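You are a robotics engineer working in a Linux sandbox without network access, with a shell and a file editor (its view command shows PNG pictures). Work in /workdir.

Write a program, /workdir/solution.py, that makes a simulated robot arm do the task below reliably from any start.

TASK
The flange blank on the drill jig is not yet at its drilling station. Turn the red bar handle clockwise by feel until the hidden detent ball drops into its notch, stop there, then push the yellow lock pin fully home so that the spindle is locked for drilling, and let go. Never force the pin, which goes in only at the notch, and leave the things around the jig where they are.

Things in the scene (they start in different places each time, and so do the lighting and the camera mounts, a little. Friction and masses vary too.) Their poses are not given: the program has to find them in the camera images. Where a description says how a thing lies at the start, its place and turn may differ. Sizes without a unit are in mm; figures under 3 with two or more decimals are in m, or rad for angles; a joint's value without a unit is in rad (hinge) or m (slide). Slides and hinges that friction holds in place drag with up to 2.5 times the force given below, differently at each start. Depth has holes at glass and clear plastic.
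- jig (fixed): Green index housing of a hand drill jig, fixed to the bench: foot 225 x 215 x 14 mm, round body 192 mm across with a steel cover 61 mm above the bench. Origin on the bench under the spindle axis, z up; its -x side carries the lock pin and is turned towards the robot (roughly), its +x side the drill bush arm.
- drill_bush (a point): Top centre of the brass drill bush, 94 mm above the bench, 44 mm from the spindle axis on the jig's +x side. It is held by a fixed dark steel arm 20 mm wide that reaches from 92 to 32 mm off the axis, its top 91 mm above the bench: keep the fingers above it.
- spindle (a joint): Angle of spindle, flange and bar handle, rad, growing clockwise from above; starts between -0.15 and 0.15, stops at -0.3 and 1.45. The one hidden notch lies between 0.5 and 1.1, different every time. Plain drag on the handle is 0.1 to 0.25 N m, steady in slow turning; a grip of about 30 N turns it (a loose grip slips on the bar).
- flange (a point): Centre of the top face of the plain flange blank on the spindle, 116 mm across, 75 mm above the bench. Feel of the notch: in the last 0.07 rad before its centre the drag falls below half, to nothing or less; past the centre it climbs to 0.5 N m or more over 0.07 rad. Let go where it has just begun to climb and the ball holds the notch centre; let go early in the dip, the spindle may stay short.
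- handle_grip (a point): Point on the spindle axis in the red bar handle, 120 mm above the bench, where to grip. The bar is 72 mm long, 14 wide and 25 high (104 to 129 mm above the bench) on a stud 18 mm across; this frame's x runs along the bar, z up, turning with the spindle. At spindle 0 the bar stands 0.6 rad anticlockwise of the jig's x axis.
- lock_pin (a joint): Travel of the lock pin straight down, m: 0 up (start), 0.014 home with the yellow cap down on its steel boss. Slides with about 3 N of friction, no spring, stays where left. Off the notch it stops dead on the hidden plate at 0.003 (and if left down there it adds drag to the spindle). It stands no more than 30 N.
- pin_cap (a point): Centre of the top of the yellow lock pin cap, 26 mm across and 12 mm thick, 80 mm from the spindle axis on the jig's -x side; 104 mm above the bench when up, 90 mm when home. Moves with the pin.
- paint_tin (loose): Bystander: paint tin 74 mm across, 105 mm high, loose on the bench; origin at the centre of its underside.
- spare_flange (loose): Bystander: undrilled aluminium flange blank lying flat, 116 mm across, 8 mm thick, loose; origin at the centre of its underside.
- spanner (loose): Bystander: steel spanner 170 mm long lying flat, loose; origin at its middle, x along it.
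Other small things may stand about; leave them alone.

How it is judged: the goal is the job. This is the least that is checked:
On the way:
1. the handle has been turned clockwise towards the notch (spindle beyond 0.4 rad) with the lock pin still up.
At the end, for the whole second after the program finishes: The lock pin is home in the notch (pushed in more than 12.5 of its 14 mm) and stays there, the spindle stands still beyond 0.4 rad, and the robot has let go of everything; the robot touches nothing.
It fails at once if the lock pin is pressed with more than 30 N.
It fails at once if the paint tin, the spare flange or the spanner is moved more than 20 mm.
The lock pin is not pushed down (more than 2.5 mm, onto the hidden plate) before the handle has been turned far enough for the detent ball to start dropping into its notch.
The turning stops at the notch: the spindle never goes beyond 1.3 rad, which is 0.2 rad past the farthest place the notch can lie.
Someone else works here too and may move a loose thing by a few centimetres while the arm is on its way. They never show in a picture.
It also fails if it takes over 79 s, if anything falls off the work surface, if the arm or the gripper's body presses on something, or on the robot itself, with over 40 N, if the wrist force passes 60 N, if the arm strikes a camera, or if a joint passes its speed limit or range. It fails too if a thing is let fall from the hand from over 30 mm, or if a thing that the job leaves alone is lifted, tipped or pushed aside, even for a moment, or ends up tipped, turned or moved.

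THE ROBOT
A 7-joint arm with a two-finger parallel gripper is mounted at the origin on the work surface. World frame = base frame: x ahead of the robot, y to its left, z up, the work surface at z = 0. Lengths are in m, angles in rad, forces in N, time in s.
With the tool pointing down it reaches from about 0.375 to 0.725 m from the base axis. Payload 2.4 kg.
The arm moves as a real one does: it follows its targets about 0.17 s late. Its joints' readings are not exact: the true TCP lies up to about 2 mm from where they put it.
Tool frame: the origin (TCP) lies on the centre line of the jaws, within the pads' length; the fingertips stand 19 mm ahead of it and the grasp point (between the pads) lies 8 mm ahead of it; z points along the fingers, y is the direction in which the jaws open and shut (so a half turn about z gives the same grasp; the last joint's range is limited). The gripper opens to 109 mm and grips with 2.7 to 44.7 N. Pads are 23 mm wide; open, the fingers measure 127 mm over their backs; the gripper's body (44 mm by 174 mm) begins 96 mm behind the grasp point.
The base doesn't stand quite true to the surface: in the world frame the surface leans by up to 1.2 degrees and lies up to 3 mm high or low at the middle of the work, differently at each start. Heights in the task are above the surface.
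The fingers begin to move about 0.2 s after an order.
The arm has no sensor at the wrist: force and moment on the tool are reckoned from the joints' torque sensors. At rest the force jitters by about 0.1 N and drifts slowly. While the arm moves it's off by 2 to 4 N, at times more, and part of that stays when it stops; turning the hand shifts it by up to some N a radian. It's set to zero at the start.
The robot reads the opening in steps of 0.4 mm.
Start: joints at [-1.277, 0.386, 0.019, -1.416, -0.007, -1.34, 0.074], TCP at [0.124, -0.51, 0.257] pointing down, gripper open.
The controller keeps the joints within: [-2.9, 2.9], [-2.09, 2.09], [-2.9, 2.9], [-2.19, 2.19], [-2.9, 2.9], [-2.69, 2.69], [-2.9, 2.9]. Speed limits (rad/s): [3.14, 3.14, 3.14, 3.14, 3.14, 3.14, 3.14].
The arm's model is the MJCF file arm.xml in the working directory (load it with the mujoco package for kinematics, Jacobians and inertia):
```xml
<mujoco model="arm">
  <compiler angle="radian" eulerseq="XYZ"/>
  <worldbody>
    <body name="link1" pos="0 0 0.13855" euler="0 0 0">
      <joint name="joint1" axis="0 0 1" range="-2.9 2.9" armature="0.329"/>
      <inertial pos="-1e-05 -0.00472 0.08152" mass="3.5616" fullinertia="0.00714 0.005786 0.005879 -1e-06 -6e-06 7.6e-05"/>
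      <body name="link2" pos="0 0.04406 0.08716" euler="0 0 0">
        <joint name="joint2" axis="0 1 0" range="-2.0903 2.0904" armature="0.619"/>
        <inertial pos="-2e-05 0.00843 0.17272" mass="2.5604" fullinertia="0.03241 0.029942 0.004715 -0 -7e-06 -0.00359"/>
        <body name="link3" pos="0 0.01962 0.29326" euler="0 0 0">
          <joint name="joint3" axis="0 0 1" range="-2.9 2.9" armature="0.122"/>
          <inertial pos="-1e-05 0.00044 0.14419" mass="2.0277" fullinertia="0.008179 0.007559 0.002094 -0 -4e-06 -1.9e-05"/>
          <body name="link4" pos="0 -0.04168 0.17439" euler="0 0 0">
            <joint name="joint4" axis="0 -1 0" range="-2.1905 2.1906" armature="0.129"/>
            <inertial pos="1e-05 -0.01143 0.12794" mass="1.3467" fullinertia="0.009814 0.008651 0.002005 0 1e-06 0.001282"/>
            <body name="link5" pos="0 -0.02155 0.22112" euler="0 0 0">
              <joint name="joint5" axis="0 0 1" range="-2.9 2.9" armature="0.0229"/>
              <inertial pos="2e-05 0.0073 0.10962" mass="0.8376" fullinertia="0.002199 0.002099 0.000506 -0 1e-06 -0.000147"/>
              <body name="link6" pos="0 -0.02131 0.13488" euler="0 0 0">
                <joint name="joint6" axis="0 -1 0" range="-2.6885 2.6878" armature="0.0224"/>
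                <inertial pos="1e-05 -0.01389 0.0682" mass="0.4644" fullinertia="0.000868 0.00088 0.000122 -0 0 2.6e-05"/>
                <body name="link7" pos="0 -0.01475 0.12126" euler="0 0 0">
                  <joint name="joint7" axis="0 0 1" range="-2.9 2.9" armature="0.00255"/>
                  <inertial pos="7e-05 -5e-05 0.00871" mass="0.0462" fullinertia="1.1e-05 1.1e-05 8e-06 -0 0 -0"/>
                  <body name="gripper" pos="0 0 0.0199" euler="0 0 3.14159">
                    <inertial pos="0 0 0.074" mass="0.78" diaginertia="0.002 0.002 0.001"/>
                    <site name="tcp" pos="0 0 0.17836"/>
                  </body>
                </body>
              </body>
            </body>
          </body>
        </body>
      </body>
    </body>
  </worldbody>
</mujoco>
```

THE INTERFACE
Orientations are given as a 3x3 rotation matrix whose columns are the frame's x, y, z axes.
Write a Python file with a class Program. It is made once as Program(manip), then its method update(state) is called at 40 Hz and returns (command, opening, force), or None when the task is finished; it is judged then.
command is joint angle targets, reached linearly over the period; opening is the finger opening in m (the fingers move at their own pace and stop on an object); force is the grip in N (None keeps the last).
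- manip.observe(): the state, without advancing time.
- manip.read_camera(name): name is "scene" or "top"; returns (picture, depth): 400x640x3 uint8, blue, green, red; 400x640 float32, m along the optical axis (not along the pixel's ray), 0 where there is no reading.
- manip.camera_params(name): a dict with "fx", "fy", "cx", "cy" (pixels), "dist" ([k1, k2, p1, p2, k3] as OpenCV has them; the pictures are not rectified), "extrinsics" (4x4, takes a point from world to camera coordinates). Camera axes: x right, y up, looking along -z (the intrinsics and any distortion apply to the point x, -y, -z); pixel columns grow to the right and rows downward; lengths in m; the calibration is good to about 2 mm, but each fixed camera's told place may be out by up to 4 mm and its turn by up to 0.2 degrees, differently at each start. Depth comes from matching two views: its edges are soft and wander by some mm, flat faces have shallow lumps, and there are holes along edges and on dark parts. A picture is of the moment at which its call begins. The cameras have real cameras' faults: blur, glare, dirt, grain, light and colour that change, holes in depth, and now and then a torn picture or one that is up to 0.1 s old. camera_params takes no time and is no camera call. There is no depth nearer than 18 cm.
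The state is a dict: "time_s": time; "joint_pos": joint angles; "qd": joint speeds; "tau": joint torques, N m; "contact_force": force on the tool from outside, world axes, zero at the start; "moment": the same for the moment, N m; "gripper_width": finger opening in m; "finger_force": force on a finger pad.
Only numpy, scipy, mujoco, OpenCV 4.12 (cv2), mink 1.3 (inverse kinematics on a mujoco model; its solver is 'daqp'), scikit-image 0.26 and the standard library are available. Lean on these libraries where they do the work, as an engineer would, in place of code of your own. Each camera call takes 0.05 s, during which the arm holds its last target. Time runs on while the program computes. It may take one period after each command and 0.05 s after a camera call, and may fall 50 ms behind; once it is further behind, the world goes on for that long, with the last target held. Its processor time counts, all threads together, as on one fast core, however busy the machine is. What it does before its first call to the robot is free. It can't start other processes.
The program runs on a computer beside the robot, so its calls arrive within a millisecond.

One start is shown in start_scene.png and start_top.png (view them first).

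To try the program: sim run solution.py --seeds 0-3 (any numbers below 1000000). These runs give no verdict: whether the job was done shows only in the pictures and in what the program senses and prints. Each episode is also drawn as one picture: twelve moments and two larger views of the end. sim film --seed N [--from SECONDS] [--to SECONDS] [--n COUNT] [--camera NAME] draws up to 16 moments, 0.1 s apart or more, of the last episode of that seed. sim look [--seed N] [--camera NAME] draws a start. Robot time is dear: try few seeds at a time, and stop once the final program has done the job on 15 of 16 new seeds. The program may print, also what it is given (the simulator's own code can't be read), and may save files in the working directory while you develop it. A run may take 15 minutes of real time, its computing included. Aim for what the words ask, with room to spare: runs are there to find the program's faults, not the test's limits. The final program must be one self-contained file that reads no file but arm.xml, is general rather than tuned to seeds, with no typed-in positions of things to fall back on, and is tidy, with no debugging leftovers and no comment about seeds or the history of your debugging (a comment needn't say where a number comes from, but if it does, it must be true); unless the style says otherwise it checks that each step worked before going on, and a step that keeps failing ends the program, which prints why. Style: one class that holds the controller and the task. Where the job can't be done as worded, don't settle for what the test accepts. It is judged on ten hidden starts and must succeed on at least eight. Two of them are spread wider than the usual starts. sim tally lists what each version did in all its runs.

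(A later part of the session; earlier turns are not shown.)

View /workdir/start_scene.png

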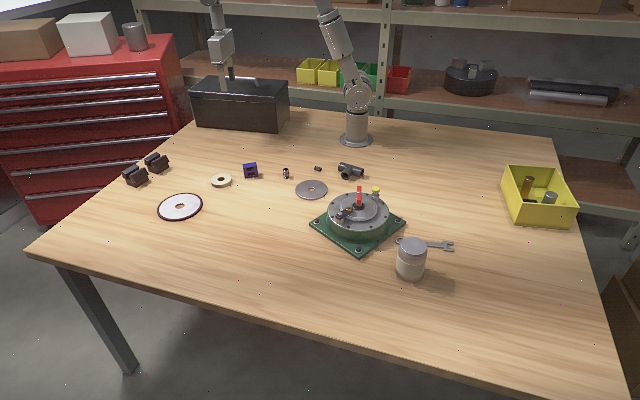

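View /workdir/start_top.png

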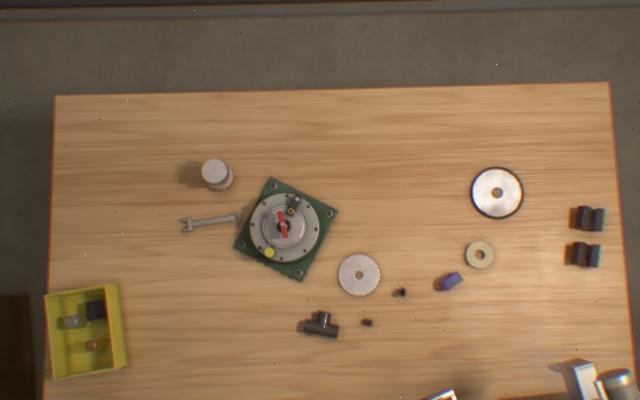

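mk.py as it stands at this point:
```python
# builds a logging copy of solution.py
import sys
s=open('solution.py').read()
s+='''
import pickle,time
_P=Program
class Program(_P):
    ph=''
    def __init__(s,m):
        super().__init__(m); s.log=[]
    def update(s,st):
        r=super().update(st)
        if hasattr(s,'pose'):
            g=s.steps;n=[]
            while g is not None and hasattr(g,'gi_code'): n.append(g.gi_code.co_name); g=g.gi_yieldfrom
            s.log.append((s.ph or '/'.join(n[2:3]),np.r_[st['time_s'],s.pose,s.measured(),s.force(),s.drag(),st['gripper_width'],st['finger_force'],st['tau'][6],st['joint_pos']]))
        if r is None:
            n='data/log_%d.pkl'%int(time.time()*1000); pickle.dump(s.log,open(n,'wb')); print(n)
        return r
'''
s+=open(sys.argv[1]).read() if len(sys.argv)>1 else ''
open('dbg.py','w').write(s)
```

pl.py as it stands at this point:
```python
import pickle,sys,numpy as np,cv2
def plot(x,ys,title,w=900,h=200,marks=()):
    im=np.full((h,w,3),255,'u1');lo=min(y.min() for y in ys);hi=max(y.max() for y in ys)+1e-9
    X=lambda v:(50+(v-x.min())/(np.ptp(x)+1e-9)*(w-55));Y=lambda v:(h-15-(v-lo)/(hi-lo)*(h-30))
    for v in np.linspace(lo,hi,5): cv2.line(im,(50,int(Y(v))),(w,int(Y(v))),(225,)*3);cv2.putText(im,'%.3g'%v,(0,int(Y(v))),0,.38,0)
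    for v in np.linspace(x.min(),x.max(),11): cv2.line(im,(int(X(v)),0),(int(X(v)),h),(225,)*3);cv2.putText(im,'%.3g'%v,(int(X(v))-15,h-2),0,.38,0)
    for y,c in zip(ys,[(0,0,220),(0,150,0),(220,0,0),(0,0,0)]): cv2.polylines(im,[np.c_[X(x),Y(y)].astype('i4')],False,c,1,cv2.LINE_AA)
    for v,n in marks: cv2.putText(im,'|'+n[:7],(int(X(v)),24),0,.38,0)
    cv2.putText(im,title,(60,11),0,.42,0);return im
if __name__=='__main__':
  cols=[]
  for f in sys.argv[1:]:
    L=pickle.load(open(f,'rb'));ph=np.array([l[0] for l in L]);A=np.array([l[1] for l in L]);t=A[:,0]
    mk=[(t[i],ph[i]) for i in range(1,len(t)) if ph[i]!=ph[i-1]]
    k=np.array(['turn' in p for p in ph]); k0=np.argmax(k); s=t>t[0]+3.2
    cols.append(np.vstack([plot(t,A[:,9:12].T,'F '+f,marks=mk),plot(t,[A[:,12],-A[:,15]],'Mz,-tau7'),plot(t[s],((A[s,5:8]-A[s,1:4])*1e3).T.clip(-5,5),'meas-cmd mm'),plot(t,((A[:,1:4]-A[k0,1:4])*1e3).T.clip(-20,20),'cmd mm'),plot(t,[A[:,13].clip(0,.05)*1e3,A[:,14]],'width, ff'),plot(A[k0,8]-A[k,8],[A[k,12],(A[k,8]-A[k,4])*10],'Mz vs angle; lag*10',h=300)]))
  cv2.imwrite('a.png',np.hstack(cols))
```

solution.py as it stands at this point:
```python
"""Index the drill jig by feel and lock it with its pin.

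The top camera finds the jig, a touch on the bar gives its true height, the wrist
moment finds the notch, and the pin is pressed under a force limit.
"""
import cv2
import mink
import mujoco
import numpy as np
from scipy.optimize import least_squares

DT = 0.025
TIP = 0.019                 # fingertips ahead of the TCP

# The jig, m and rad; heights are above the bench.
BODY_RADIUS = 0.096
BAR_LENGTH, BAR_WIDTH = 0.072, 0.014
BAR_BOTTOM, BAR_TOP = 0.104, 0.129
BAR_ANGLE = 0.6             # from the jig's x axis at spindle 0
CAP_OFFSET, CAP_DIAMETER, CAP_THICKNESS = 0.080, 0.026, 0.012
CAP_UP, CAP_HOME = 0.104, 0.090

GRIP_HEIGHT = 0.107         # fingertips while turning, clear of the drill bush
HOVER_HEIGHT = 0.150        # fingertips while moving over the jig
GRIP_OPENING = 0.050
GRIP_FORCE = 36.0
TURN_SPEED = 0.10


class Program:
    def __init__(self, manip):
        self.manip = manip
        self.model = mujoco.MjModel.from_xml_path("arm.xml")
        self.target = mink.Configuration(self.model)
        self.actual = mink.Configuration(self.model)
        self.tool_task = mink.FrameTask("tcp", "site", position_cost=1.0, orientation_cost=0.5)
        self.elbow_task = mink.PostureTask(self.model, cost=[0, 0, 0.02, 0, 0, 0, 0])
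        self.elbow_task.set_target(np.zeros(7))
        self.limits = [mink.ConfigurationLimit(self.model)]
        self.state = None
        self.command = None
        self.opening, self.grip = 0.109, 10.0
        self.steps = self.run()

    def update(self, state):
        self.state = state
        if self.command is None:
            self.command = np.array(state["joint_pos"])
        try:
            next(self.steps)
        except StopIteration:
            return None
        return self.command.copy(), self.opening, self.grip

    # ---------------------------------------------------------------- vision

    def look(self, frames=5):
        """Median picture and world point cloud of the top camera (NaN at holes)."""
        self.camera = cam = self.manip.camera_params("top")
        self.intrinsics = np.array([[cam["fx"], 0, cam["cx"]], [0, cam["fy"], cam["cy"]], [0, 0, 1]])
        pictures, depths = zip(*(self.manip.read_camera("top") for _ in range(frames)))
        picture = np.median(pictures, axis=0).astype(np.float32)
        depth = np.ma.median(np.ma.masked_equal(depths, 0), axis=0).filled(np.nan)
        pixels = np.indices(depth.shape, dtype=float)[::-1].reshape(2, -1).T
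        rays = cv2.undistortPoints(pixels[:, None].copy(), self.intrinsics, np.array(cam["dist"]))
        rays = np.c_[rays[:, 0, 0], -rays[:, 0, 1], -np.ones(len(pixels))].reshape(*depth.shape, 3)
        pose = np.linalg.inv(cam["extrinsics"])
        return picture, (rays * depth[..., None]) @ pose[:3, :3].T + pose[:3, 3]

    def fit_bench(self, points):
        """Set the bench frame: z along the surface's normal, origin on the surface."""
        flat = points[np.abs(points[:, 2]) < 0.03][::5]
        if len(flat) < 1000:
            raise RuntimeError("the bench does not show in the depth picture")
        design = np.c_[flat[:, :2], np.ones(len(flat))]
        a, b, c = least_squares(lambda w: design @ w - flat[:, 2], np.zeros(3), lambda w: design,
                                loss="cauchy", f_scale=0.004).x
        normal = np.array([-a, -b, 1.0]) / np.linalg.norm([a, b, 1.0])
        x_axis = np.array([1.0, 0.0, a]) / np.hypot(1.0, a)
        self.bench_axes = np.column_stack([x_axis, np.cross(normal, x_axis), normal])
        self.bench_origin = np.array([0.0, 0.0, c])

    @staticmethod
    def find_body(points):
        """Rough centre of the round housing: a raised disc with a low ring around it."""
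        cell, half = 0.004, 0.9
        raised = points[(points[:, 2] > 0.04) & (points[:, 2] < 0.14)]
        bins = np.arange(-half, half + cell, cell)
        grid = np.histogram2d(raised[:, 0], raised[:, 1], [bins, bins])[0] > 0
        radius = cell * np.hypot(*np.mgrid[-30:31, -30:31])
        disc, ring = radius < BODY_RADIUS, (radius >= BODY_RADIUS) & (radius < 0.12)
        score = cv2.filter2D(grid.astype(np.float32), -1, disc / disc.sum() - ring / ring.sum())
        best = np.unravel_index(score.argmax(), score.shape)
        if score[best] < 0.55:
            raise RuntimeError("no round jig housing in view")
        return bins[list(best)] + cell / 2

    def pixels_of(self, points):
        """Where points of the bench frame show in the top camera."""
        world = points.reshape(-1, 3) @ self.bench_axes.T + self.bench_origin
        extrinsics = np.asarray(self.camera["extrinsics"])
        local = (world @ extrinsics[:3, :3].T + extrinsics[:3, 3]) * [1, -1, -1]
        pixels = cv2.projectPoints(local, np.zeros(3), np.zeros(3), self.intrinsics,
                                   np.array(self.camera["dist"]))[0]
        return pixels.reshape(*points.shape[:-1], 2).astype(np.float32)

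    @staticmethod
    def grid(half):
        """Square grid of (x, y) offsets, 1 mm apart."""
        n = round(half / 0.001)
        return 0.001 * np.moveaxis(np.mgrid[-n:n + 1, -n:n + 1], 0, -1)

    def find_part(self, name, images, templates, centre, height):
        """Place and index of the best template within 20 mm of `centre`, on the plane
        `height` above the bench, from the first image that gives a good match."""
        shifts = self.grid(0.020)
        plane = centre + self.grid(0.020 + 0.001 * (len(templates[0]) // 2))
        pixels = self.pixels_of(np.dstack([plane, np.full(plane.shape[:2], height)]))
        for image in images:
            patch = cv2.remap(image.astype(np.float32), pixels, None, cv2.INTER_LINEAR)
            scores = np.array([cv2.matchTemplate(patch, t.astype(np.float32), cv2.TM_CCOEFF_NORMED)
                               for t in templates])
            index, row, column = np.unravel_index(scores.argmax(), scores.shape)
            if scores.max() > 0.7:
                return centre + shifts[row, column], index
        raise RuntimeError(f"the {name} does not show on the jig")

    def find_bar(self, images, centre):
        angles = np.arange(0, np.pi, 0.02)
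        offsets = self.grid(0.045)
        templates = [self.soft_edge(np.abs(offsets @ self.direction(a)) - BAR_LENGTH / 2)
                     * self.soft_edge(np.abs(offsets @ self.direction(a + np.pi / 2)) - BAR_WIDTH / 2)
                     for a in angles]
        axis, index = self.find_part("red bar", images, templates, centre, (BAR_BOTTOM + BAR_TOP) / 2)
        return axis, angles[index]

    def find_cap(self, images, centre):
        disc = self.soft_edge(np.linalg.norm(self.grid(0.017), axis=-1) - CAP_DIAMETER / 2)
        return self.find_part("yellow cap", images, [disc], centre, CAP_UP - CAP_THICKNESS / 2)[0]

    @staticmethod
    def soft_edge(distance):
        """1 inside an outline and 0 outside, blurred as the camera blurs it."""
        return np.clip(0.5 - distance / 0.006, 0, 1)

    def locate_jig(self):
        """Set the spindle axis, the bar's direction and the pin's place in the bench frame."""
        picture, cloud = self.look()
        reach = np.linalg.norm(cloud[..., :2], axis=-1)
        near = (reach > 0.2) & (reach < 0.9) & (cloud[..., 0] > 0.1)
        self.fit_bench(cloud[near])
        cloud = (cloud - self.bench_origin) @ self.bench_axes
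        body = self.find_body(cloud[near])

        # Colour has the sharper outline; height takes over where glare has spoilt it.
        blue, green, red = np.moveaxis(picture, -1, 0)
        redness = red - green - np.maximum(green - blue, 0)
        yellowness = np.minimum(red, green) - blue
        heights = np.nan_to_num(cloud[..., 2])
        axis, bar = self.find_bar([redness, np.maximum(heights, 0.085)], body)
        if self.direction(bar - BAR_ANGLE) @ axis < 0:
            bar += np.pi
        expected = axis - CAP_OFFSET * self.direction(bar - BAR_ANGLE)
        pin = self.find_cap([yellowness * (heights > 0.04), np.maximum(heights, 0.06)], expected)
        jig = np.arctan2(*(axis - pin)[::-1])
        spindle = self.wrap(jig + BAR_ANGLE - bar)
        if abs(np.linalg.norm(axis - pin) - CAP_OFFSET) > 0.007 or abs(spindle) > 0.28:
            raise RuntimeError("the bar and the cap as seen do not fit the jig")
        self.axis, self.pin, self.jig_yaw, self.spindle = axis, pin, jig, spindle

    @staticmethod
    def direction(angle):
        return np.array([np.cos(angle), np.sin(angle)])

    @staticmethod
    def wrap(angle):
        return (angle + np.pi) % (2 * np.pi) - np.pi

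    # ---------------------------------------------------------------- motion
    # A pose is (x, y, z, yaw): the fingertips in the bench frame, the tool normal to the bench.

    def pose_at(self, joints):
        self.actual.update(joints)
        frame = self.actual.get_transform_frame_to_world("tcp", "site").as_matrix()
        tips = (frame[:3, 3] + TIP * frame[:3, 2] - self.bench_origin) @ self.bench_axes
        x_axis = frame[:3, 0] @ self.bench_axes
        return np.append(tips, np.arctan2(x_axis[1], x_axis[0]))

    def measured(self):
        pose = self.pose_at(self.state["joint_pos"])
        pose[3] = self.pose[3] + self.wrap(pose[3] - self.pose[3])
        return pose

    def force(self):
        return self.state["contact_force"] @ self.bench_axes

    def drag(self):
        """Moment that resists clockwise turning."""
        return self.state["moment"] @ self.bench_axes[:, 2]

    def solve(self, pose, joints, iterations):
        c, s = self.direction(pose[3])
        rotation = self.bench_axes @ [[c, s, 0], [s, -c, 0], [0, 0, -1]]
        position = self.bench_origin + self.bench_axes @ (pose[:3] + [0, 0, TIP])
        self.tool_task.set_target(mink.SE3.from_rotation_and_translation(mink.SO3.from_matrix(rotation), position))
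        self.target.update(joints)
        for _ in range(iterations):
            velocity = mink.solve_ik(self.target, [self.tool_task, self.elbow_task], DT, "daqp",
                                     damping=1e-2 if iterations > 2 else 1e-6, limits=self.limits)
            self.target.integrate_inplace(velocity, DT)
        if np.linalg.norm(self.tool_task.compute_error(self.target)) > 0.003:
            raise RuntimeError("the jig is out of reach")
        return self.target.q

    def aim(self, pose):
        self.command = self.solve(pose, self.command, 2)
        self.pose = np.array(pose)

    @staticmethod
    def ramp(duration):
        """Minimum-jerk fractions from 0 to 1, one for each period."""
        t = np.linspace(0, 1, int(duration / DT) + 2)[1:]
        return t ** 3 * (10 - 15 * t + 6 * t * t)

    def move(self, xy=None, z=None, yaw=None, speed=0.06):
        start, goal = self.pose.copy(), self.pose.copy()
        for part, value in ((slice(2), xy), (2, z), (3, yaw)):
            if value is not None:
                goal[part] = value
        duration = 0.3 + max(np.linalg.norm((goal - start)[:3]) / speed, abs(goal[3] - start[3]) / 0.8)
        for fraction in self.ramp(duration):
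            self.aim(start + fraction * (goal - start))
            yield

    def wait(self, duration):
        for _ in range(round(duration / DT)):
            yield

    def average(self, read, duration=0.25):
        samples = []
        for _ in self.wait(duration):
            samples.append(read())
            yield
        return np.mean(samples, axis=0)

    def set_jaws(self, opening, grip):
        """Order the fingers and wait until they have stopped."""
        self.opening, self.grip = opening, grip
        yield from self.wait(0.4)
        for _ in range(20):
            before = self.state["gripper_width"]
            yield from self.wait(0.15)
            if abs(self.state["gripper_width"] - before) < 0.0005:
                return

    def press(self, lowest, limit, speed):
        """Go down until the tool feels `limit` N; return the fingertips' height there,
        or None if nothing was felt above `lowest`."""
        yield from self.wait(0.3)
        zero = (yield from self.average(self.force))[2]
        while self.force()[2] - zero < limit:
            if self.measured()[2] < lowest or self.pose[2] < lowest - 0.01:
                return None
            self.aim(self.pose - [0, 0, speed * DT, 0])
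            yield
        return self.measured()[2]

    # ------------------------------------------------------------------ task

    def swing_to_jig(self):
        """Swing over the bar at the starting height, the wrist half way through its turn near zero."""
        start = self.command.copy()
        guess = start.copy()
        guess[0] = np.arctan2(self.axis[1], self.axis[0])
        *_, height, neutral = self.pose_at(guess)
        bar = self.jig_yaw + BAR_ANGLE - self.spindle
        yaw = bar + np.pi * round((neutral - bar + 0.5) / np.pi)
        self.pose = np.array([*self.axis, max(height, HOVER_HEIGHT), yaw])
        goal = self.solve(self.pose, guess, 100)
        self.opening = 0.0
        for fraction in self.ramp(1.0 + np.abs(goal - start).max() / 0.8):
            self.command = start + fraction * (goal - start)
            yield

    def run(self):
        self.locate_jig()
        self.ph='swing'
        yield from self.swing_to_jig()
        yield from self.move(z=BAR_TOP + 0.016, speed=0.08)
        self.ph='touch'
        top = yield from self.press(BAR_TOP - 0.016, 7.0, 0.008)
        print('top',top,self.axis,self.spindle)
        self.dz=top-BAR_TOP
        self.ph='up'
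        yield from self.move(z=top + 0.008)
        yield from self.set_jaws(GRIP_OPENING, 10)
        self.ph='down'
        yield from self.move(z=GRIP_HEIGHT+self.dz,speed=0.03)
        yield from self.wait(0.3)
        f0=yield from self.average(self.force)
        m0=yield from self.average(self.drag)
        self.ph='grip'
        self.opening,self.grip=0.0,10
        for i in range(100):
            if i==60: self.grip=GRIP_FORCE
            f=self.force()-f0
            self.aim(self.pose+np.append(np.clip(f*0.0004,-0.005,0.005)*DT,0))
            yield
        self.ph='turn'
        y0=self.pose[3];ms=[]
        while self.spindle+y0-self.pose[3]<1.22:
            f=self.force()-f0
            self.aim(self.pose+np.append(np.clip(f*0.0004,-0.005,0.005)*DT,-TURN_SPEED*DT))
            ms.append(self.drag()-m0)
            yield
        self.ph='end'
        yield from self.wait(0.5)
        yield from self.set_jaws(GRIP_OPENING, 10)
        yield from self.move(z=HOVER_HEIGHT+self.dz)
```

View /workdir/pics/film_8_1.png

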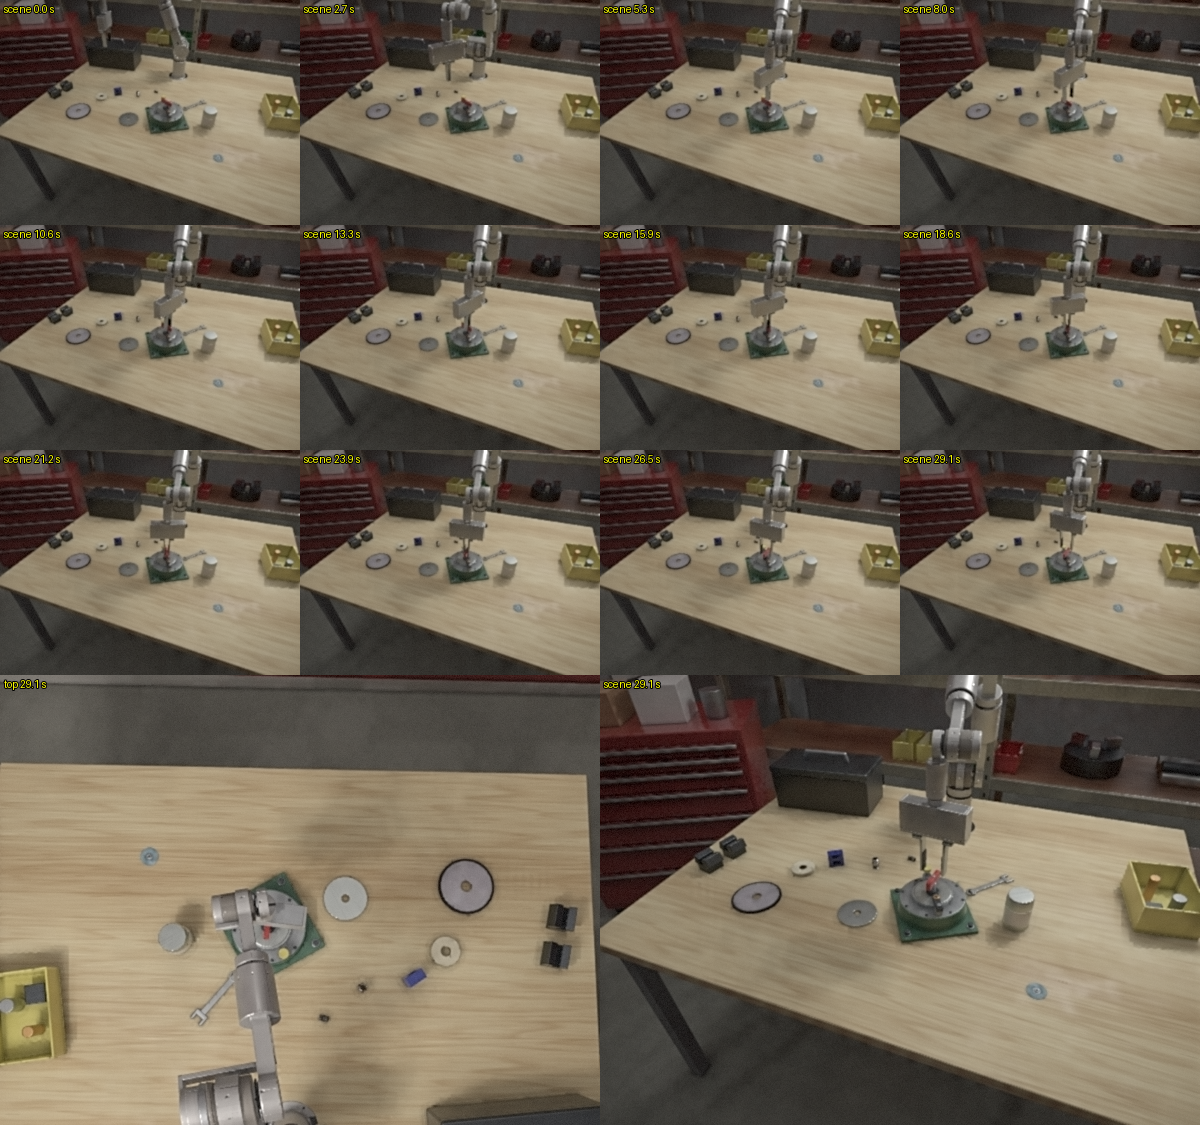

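```bash
cd /workdir; python - <<'E'
s=open('solution.py').read()
a=s.index('GRIP_HEIGHT = '); b=s.index('\n\nclass Program')
s=s[:a]+'''SWING_HEIGHT = 0.200        # fingertips on arriving over the jig
HOVER_HEIGHT = 0.150        # fingertips while moving over the jig
GRIP_HEIGHT = 0.108         # fingertips while turning, clear of the drill bush
GRIP_OPENING = 0.050
LIGHT_GRIP, FIRM_GRIP = 10.0, 36.0
TOUCH_FORCE = 7.0
PIN_FORCE = 14.0            # about twice the pin's worst friction, half of what it stands

FEEL_FROM, FEEL_TO = 0.33, 1.20     # spindle angles that enclose the notch with its dip and climb
FEEL_SPEED, TURN_SPEED = 0.07, 0.20
CLIMB, CLIMB_SPAN = 0.28, 0.05      # rise of drag (N m) within a turn (rad) that marks the notch
LAST_RETRY = 52.0                   # s; a later retry would not end in time
'''+s[b:]
s=s.replace("        self.opening, self.grip = 0.109, 10.0\n","""        self.opening, self.grip = 0.109, LIGHT_GRIP
        self.pose = None            # commanded pose, once over the jig
        self.rest_force = None      # force reading just before the bar was gripped
        self.grip_poses = []        # measured poses with the bar between the pads
""")
a=s.index('    def press(self'); b=s.index('    # ------------------------------------------------------------------ task')
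s=s[:a]+'''    def press(self, lowest, limit, speed):
        """Go down until the tool feels `limit` N and return the fingertips' height there,
        or None if they reach `lowest` without."""
        yield from self.wait(0.3)
        zero = (yield from self.average(self.force))[2]
        for _ in self.wait((self.pose[2] - lowest) / speed + 0.4):
            if self.force()[2] - zero > limit:
                return self.measured()[2]
            self.aim([*self.pose[:2], max(self.pose[2] - speed * DT, lowest), self.pose[3]])
            yield
        return None

    def follow_bar(self, yaw):
        """Aim at `yaw` and let the gripped bar lead the hand sideways, so the two do not fight."""
        give = np.clip(0.0001 * (self.force() - self.rest_force), -0.001, 0.001)
        position = self.pose[:3] + 4.0 * DT * (self.measured()[:3] + give - self.pose[:3])
        if np.linalg.norm(position[:2] - self.axis) > 0.02 or abs(position[2] - GRIP_HEIGHT) > 0.006:
            raise RuntimeError("the hand has slid on the bar")
        self.aim([*position, yaw])

    def hold_bar(self, duration):
        for _ in self.wait(duration):
            self.follow_bar(self.pose[3])
            yield

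'''+s[b:]
a=s.index('    def swing_to_jig')
s=s[:a]+'''    def swing_to_jig(self):
        """Swing over the bar, with the grasp that keeps the last joint nearest to mid range."""
        start = self.command.copy()
        guess = start.copy()
        guess[0] = np.arctan2(self.axis[1], self.axis[0])
        neutral = self.pose_at(guess)[3]
        # The hand's yaw along the bar is zero_yaw - spindle.
        self.zero_yaw = self.jig_yaw + BAR_ANGLE
        self.zero_yaw += np.pi * round((neutral - self.zero_yaw + FEEL_TO / 2) / np.pi)
        pose = np.array([*self.axis, SWING_HEIGHT, self.zero_yaw - self.spindle])
        goal = self.solve(pose, guess, 60)
        self.opening = 0.0
        for fraction in self.ramp(1.0 + np.abs(goal - start).max() / 0.8):
            self.command = start + fraction * (goal - start)
            yield
        self.pose = pose

    def touch_bar(self):
        """Feel the top of the bar and shift the bench frame to the true height."""
        yield from self.move(z=BAR_TOP + 0.024, speed=0.08)
        top = yield from self.press(BAR_TOP - 0.020, TOUCH_FORCE, 0.010)
        if top is None:
            raise RuntimeError("the bar was not felt where it was seen")
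        self.bench_origin = self.bench_origin + (top - BAR_TOP) * self.bench_axes[:, 2]
        self.pose[2] -= top - BAR_TOP
        yield from self.move(z=BAR_TOP + 0.008)

    def grip_bar(self):
        yield from self.move(xy=self.axis, yaw=self.zero_yaw - self.spindle, speed=0.10)
        yield from self.set_jaws(GRIP_OPENING, LIGHT_GRIP)
        if (yield from self.press(GRIP_HEIGHT, 1.5 * TOUCH_FORCE, 0.025)) is not None:
            raise RuntimeError("the open fingers met something beside the bar")
        self.rest_force = yield from self.average(self.force)
        self.opening = 0.0
        yield from self.hold_bar(1.3)
        self.grip = FIRM_GRIP
        yield from self.hold_bar(0.6)
        self.check_grip()

    def check_grip(self):
        if abs(self.state["gripper_width"] - BAR_WIDTH) > 0.003:
            raise RuntimeError("the bar is not flat between the pads")
        self.grip_poses.append(self.measured())

    def turn_to(self, spindle):
        start, goal = self.pose[3], self.zero_yaw - spindle
        for yaw in np.linspace(start, goal, int(abs(goal - start) / (TURN_SPEED * DT)) + 2)[1:]:
            self.follow_bar(yaw)
            yield

    def turn_to_notch(self, begin):
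        """Turn clockwise from spindle angle `begin` until the drag climbs out of its dip,
        and ease back to the foot of the climb. Return whether the notch was felt.

        The moment reading drifts by more than the plain drag, so only its quick rise counts.
        """
        yield from self.turn_to(begin)
        angles, drags = [], []
        span = round(CLIMB_SPAN / (FEEL_SPEED * DT))
        lead_in = round(0.04 / (FEEL_SPEED * DT))   # while the grip takes up the drag
        for step in range(round((FEEL_TO - begin) / (FEEL_SPEED * DT))):
            self.follow_bar(self.pose[3] - FEEL_SPEED * DT)
            yield
            if step < lead_in:
                continue
            angles.append(self.zero_yaw - self.measured()[3])
            drags.append(self.drag())
            if len(drags) < 3:
                continue
            recent = np.convolve(drags[-span:], np.ones(3) / 3, "valid")
            if recent[-1] - recent.min() > CLIMB:
                foot = np.flatnonzero(recent < recent.min() + CLIMB / 3)[-1]
                self.spindle = angles[foot - len(recent) - 1]
                self.follow_bar(self.zero_yaw - self.spindle)
                yield from self.hold_bar(0.6)
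                return True
        self.spindle = FEEL_TO
        return False

    def release_bar(self):
        yield from self.set_jaws(GRIP_OPENING, LIGHT_GRIP)
        if self.state["gripper_width"] < GRIP_OPENING - 0.005:
            raise RuntimeError("the fingers did not open")
        yield from self.move(z=HOVER_HEIGHT)

    def camera_error(self):
        """Shift from the spindle axis as seen to the axis as felt, which lies
        midway between the pads in every gripping pose."""
        across = np.array([self.direction(pose[3] + np.pi / 2) for pose in self.grip_poses])
        offsets = np.sum(across * (np.array(self.grip_poses)[:, :2] - self.axis), axis=1)
        return np.linalg.solve(across.T @ across + 0.03 * np.eye(2), across.T @ offsets)

    def push_pin(self):
        """Press the cap with closed fingers and lift off. Return whether the pin went home."""
        self.opening = 0.0
        yield from self.move(xy=self.pin + self.camera_error(), speed=0.10)
        yield from self.move(z=CAP_UP + 0.007)
        stop = yield from self.press(CAP_HOME - 0.008, PIN_FORCE, 0.006)
        yield from self.move(z=HOVER_HEIGHT)
        if stop is None or stop < CAP_HOME - 0.004:
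            raise RuntimeError("the fingers missed the pin's cap")
        print(f"pin stopped {1000 * (CAP_UP - stop):.1f} mm down")
        return stop < CAP_HOME + 0.003

    def index_and_lock(self):
        yield from self.grip_bar()
        begin = FEEL_FROM
        for retries_left in (2, 1, 0):
            if (yield from self.turn_to_notch(begin)):
                print(f"notch felt at {self.spindle:.3f} rad")
                self.check_grip()
                yield from self.release_bar()
                if (yield from self.push_pin()):
                    return
                trouble, begin = "the pin stops short of home", max(self.spindle - 0.2, FEEL_FROM)
            else:
                trouble, begin = "no notch was felt", FEEL_FROM
            if not retries_left or self.state["time_s"] > LAST_RETRY:
                raise RuntimeError(trouble)
            print(f"{trouble}; turning back to try again")
            if self.grip != FIRM_GRIP:
                yield from self.grip_bar()

    def find_jig(self):
        for retries_left in (2, 1, 0):
            try:
                return self.locate_jig()
            except RuntimeError:
                if not retries_left:
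                    raise
            yield from self.wait(0.5)

    def withdraw(self):
        """Let go and rise clear of the jig."""
        if self.pose is not None:
            if self.pose[2] < BAR_TOP and self.state["gripper_width"] > BAR_WIDTH / 2:
                yield from self.set_jaws(GRIP_OPENING, LIGHT_GRIP)
            yield from self.move(z=HOVER_HEIGHT + 0.02)
            yield from self.wait(0.4)

    def run(self):
        try:
            yield from self.find_jig()
            yield from self.swing_to_jig()
            yield from self.touch_bar()
            yield from self.index_and_lock()
            print("done: the spindle is locked at the notch")
        except RuntimeError as reason:
            print(f"giving up: {reason}")
        yield from self.withdraw()
'''
open('solution.py','w').write(s)
E
sed -i "s/if hasattr(s,'pose'):/if s.pose is not None:/; s/'\/'.join(n\[2:3\])/(n[2] if len(n)>2 and n[1]=='index_and_lock' else n[-1] if len(n)==1 else n[1] if n else '')/; s/print(n)/print(n,'camerr',s.camera_error()*1e3 if s.grip_poses else 0,s.axis,s.jig_yaw)/" mk.py
sed -i "s/s=t>t\[0\]+3.2/s=t>0/" pl.py
python mk.py; sim run dbg.py --seeds 1-2; python pl.py $(ls data/log*|tail -2)
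```

View /workdir/a.png

```text
seed 1: stopped at 4.78 s: the program stopped with an error, or used up its computing time (4.78 s, 0.26 s of it while the program computed)
  peaks (forces smoothed over 0.04 s; joint_speed as a share of its limit): {'wrist_N': 0.94, 'joint_speed': 0.3}
  printed:
    Traceback (most recent call last):
      File "/workdir/dbg.py", line 451, in update
        r=super().update(st)
      File "/workdir/dbg.py", line 60, in update
        next(self.steps)
        ~~~~^^^^^^^^^^^^
      File "/workdir/dbg.py", line 437, in run
        yield from self.touch_bar()
      File "/workdir/dbg.py", line 313, in touch_bar
        top = yield from self.press(BAR_TOP - 0.020, TOUCH_FORCE, 0.010)
              ^^^^^^^^^^^^^^^^^^^^^^^^^^^^^^^^^^^^^^^^^^^^^^^^^^^^^^^^^^
      File "/workdir/dbg.py", line 274, in press
        self.aim([*self.pose[:2], max(self.pose[2] - speed * DT, lowest), self.pose[3]])
        ~~~~~~~~^^^^^^^^^^^^^^^^^^^^^^^^^^^^^^^^^^^^^^^^^^^^^^^^^^^^^^^^^^^^^^^^^^^^^^^^
      File "/workdir/dbg.py", line 226, in aim
        self.command = self.solve(pose, self.command, 2)
                       ~~~~~~~~~~^^^^^^^^^^^^^^^^^^^^^^^
      File "/workdir/dbg.py", line 214, in solve
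        position = self.bench_origin + self.bench_axes @ (pose[:3] + [0, 0, TIP])
                                       ~~~~~~~~~~~~~~~~^~~~~~~~~~~~~~~~~~~~~~~~~~
    ValueError: matmul: Input operand 1 has a mismatch in its core dimension 0, with gufunc signature (n?,k),(k,m?)->(n?,m?) (size 6 is different from 3)
seed 2: stopped at 4.30 s: the program stopped with an error, or used up its computing time (4.3 s, 0.25 s of it while the program computed)
  peaks (forces smoothed over 0.04 s; joint_speed as a share of its limit): {'wrist_N': 1.03, 'joint_speed': 0.28}
  printed:
    Traceback (most recent call last):
      File "/workdir/dbg.py", line 451, in update
        r=super().update(st)
      File "/workdir/dbg.py", line 60, in update
        next(self.steps)
        ~~~~^^^^^^^^^^^^
      File "/workdir/dbg.py", line 437, in run
        yield from self.touch_bar()
      File "/workdir/dbg.py", line 313, in touch_bar
        top = yield from self.press(BAR_TOP - 0.020, TOUCH_FORCE, 0.010)
              ^^^^^^^^^^^^^^^^^^^^^^^^^^^^^^^^^^^^^^^^^^^^^^^^^^^^^^^^^^
      File "/workdir/dbg.py", line 274, in press
        self.aim([*self.pose[:2], max(self.pose[2] - speed * DT, lowest), self.pose[3]])
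        ~~~~~~~~^^^^^^^^^^^^^^^^^^^^^^^^^^^^^^^^^^^^^^^^^^^^^^^^^^^^^^^^^^^^^^^^^^^^^^^^
      File "/workdir/dbg.py", line 226, in aim
        self.command = self.solve(pose, self.command, 2)
                       ~~~~~~~~~~^^^^^^^^^^^^^^^^^^^^^^^
      File "/workdir/dbg.py", line 214, in solve
        position = self.bench_origin + self.bench_axes @ (pose[:3] + [0, 0, TIP])
                                       ~~~~~~~~~~~~~~~~^~~~~~~~~~~~~~~~~~~~~~~~~~
    ValueError: matmul: Input operand 1 has a mismatch in its core dimension 0, with gufunc signature (n?,k),(k,m?)->(n?,m?) (size 6 is different from 3)
seed 1 drawn, picture: /workdir/pics/film_10_1.png
seed 2 drawn, picture: /workdir/pics/film_10_2.png
2 run
```

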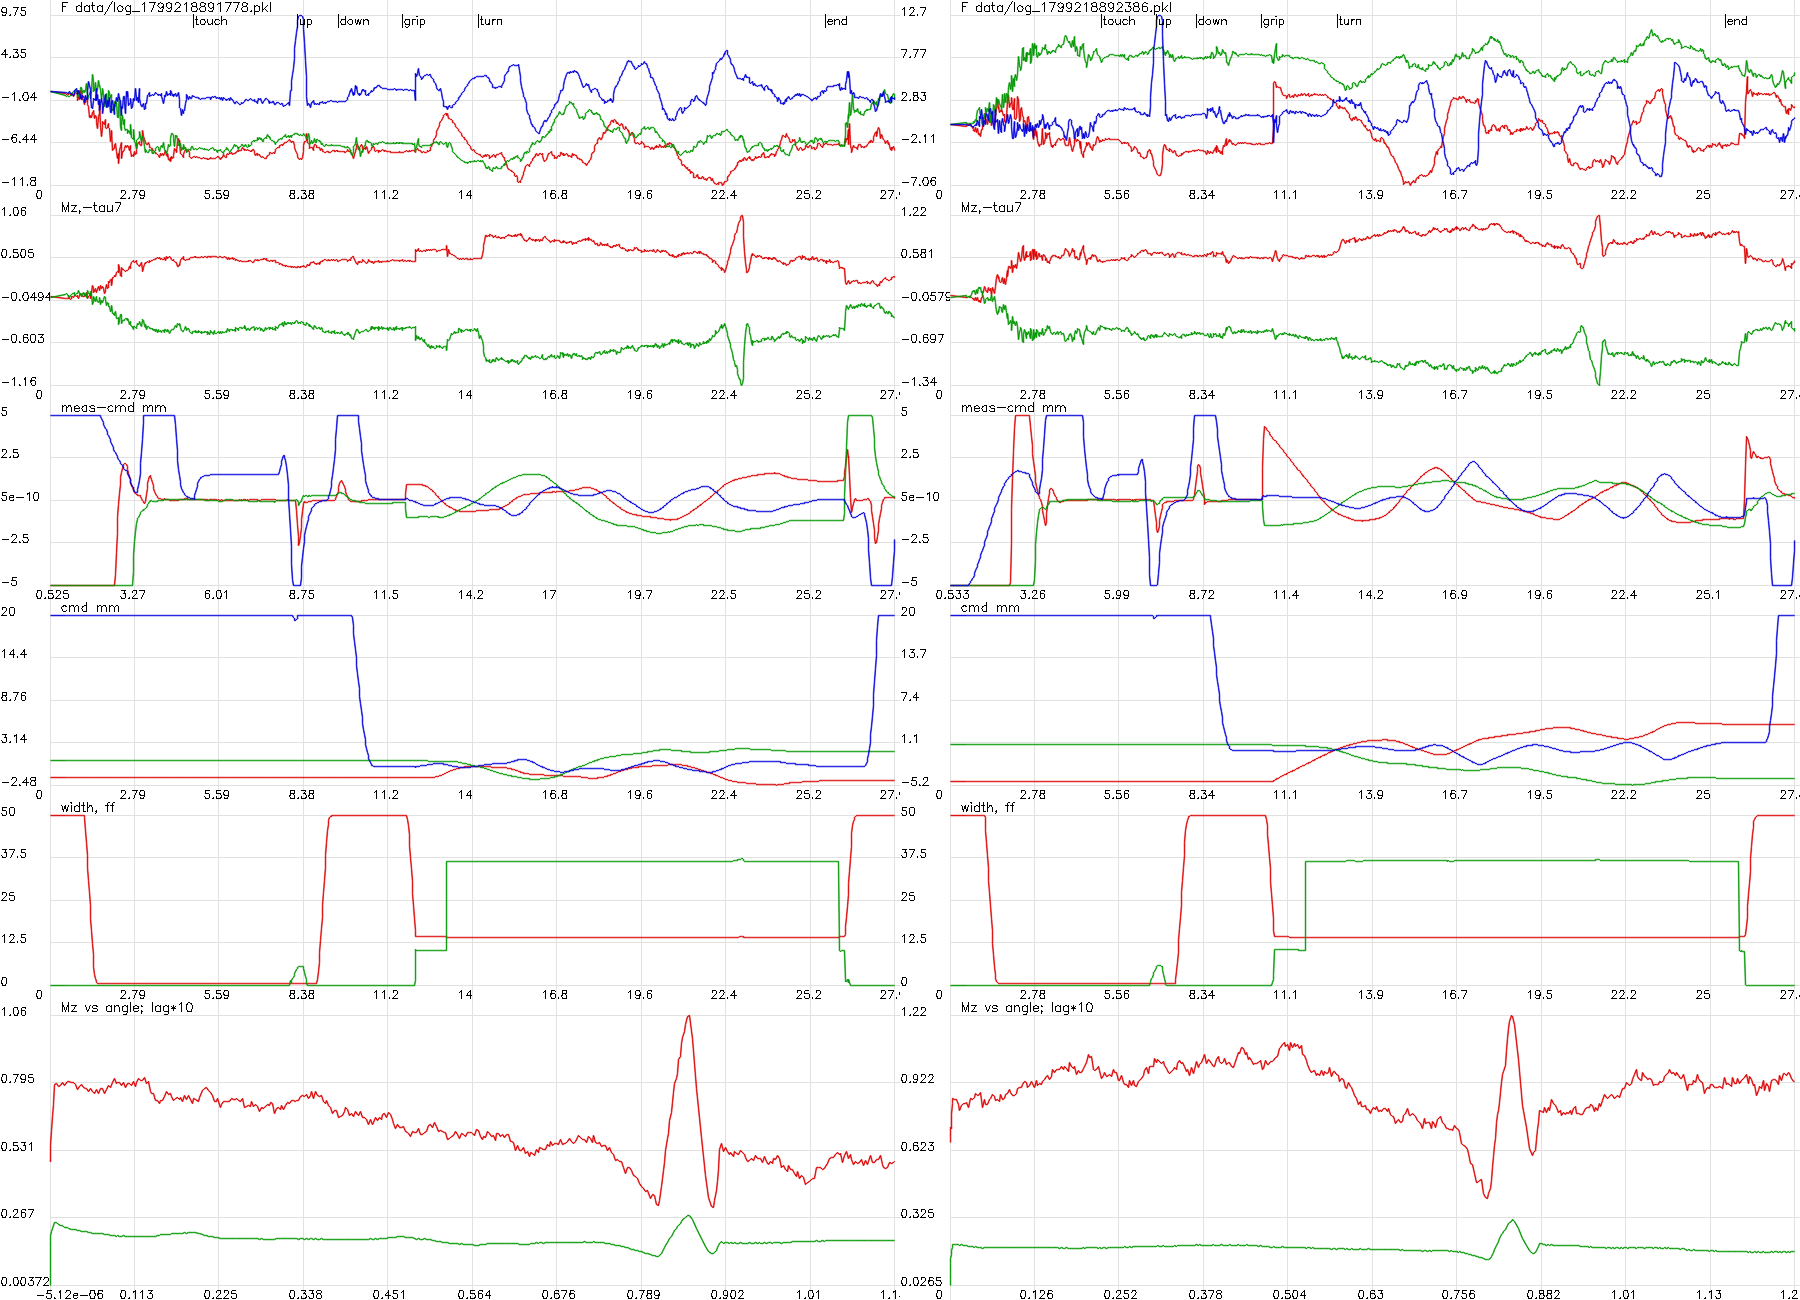

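```bash
cd /workdir; python - <<'E'
s=open('solution.py').read()
s=s.replace("""        self.command = self.solve(pose, self.command, 2)
        self.pose = np.array(pose)
""","""        pose = np.array(pose)
        self.command = self.solve(pose, self.command, 2)
        self.pose = pose
""")
open('solution.py','w').write(s)
E
python mk.py; sim run dbg.py --seeds 1-2; python pl.py $(ls data/log*|tail -2)
```

View /workdir/a.png

```text
seed 1: ran (33.56 s, 0.26 s of it while the program computed)
  peaks (forces smoothed over 0.04 s; joint_speed as a share of its limit): {'wrist_N': 19.05, 'joint_speed': 0.3}
  printed:
    notch felt at 0.751 rad
    pin stopped 14.4 mm down
    done: the spindle is locked at the notch
    data/log_1799219020592.pkl camerr [ 2.62761261 -5.89456333] [0.509 0.072] 0.5225189437451567
seed 2: ran (36.4 s, 0.25 s of it while the program computed)
  peaks (forces smoothed over 0.04 s; joint_speed as a share of its limit): {'wrist_N': 18.74, 'joint_speed': 0.28}
  printed:
    notch felt at 0.909 rad
    pin stopped 14.4 mm down
    done: the spindle is locked at the notch
    data/log_1799219023428.pkl camerr [0.01458387 0.24609775] [ 0.528 -0.125] -0.653988124473708
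seed 1 drawn, picture: /workdir/pics/film_12_1.png
seed 2 drawn, picture: /workdir/pics/film_12_2.png
2 run
```

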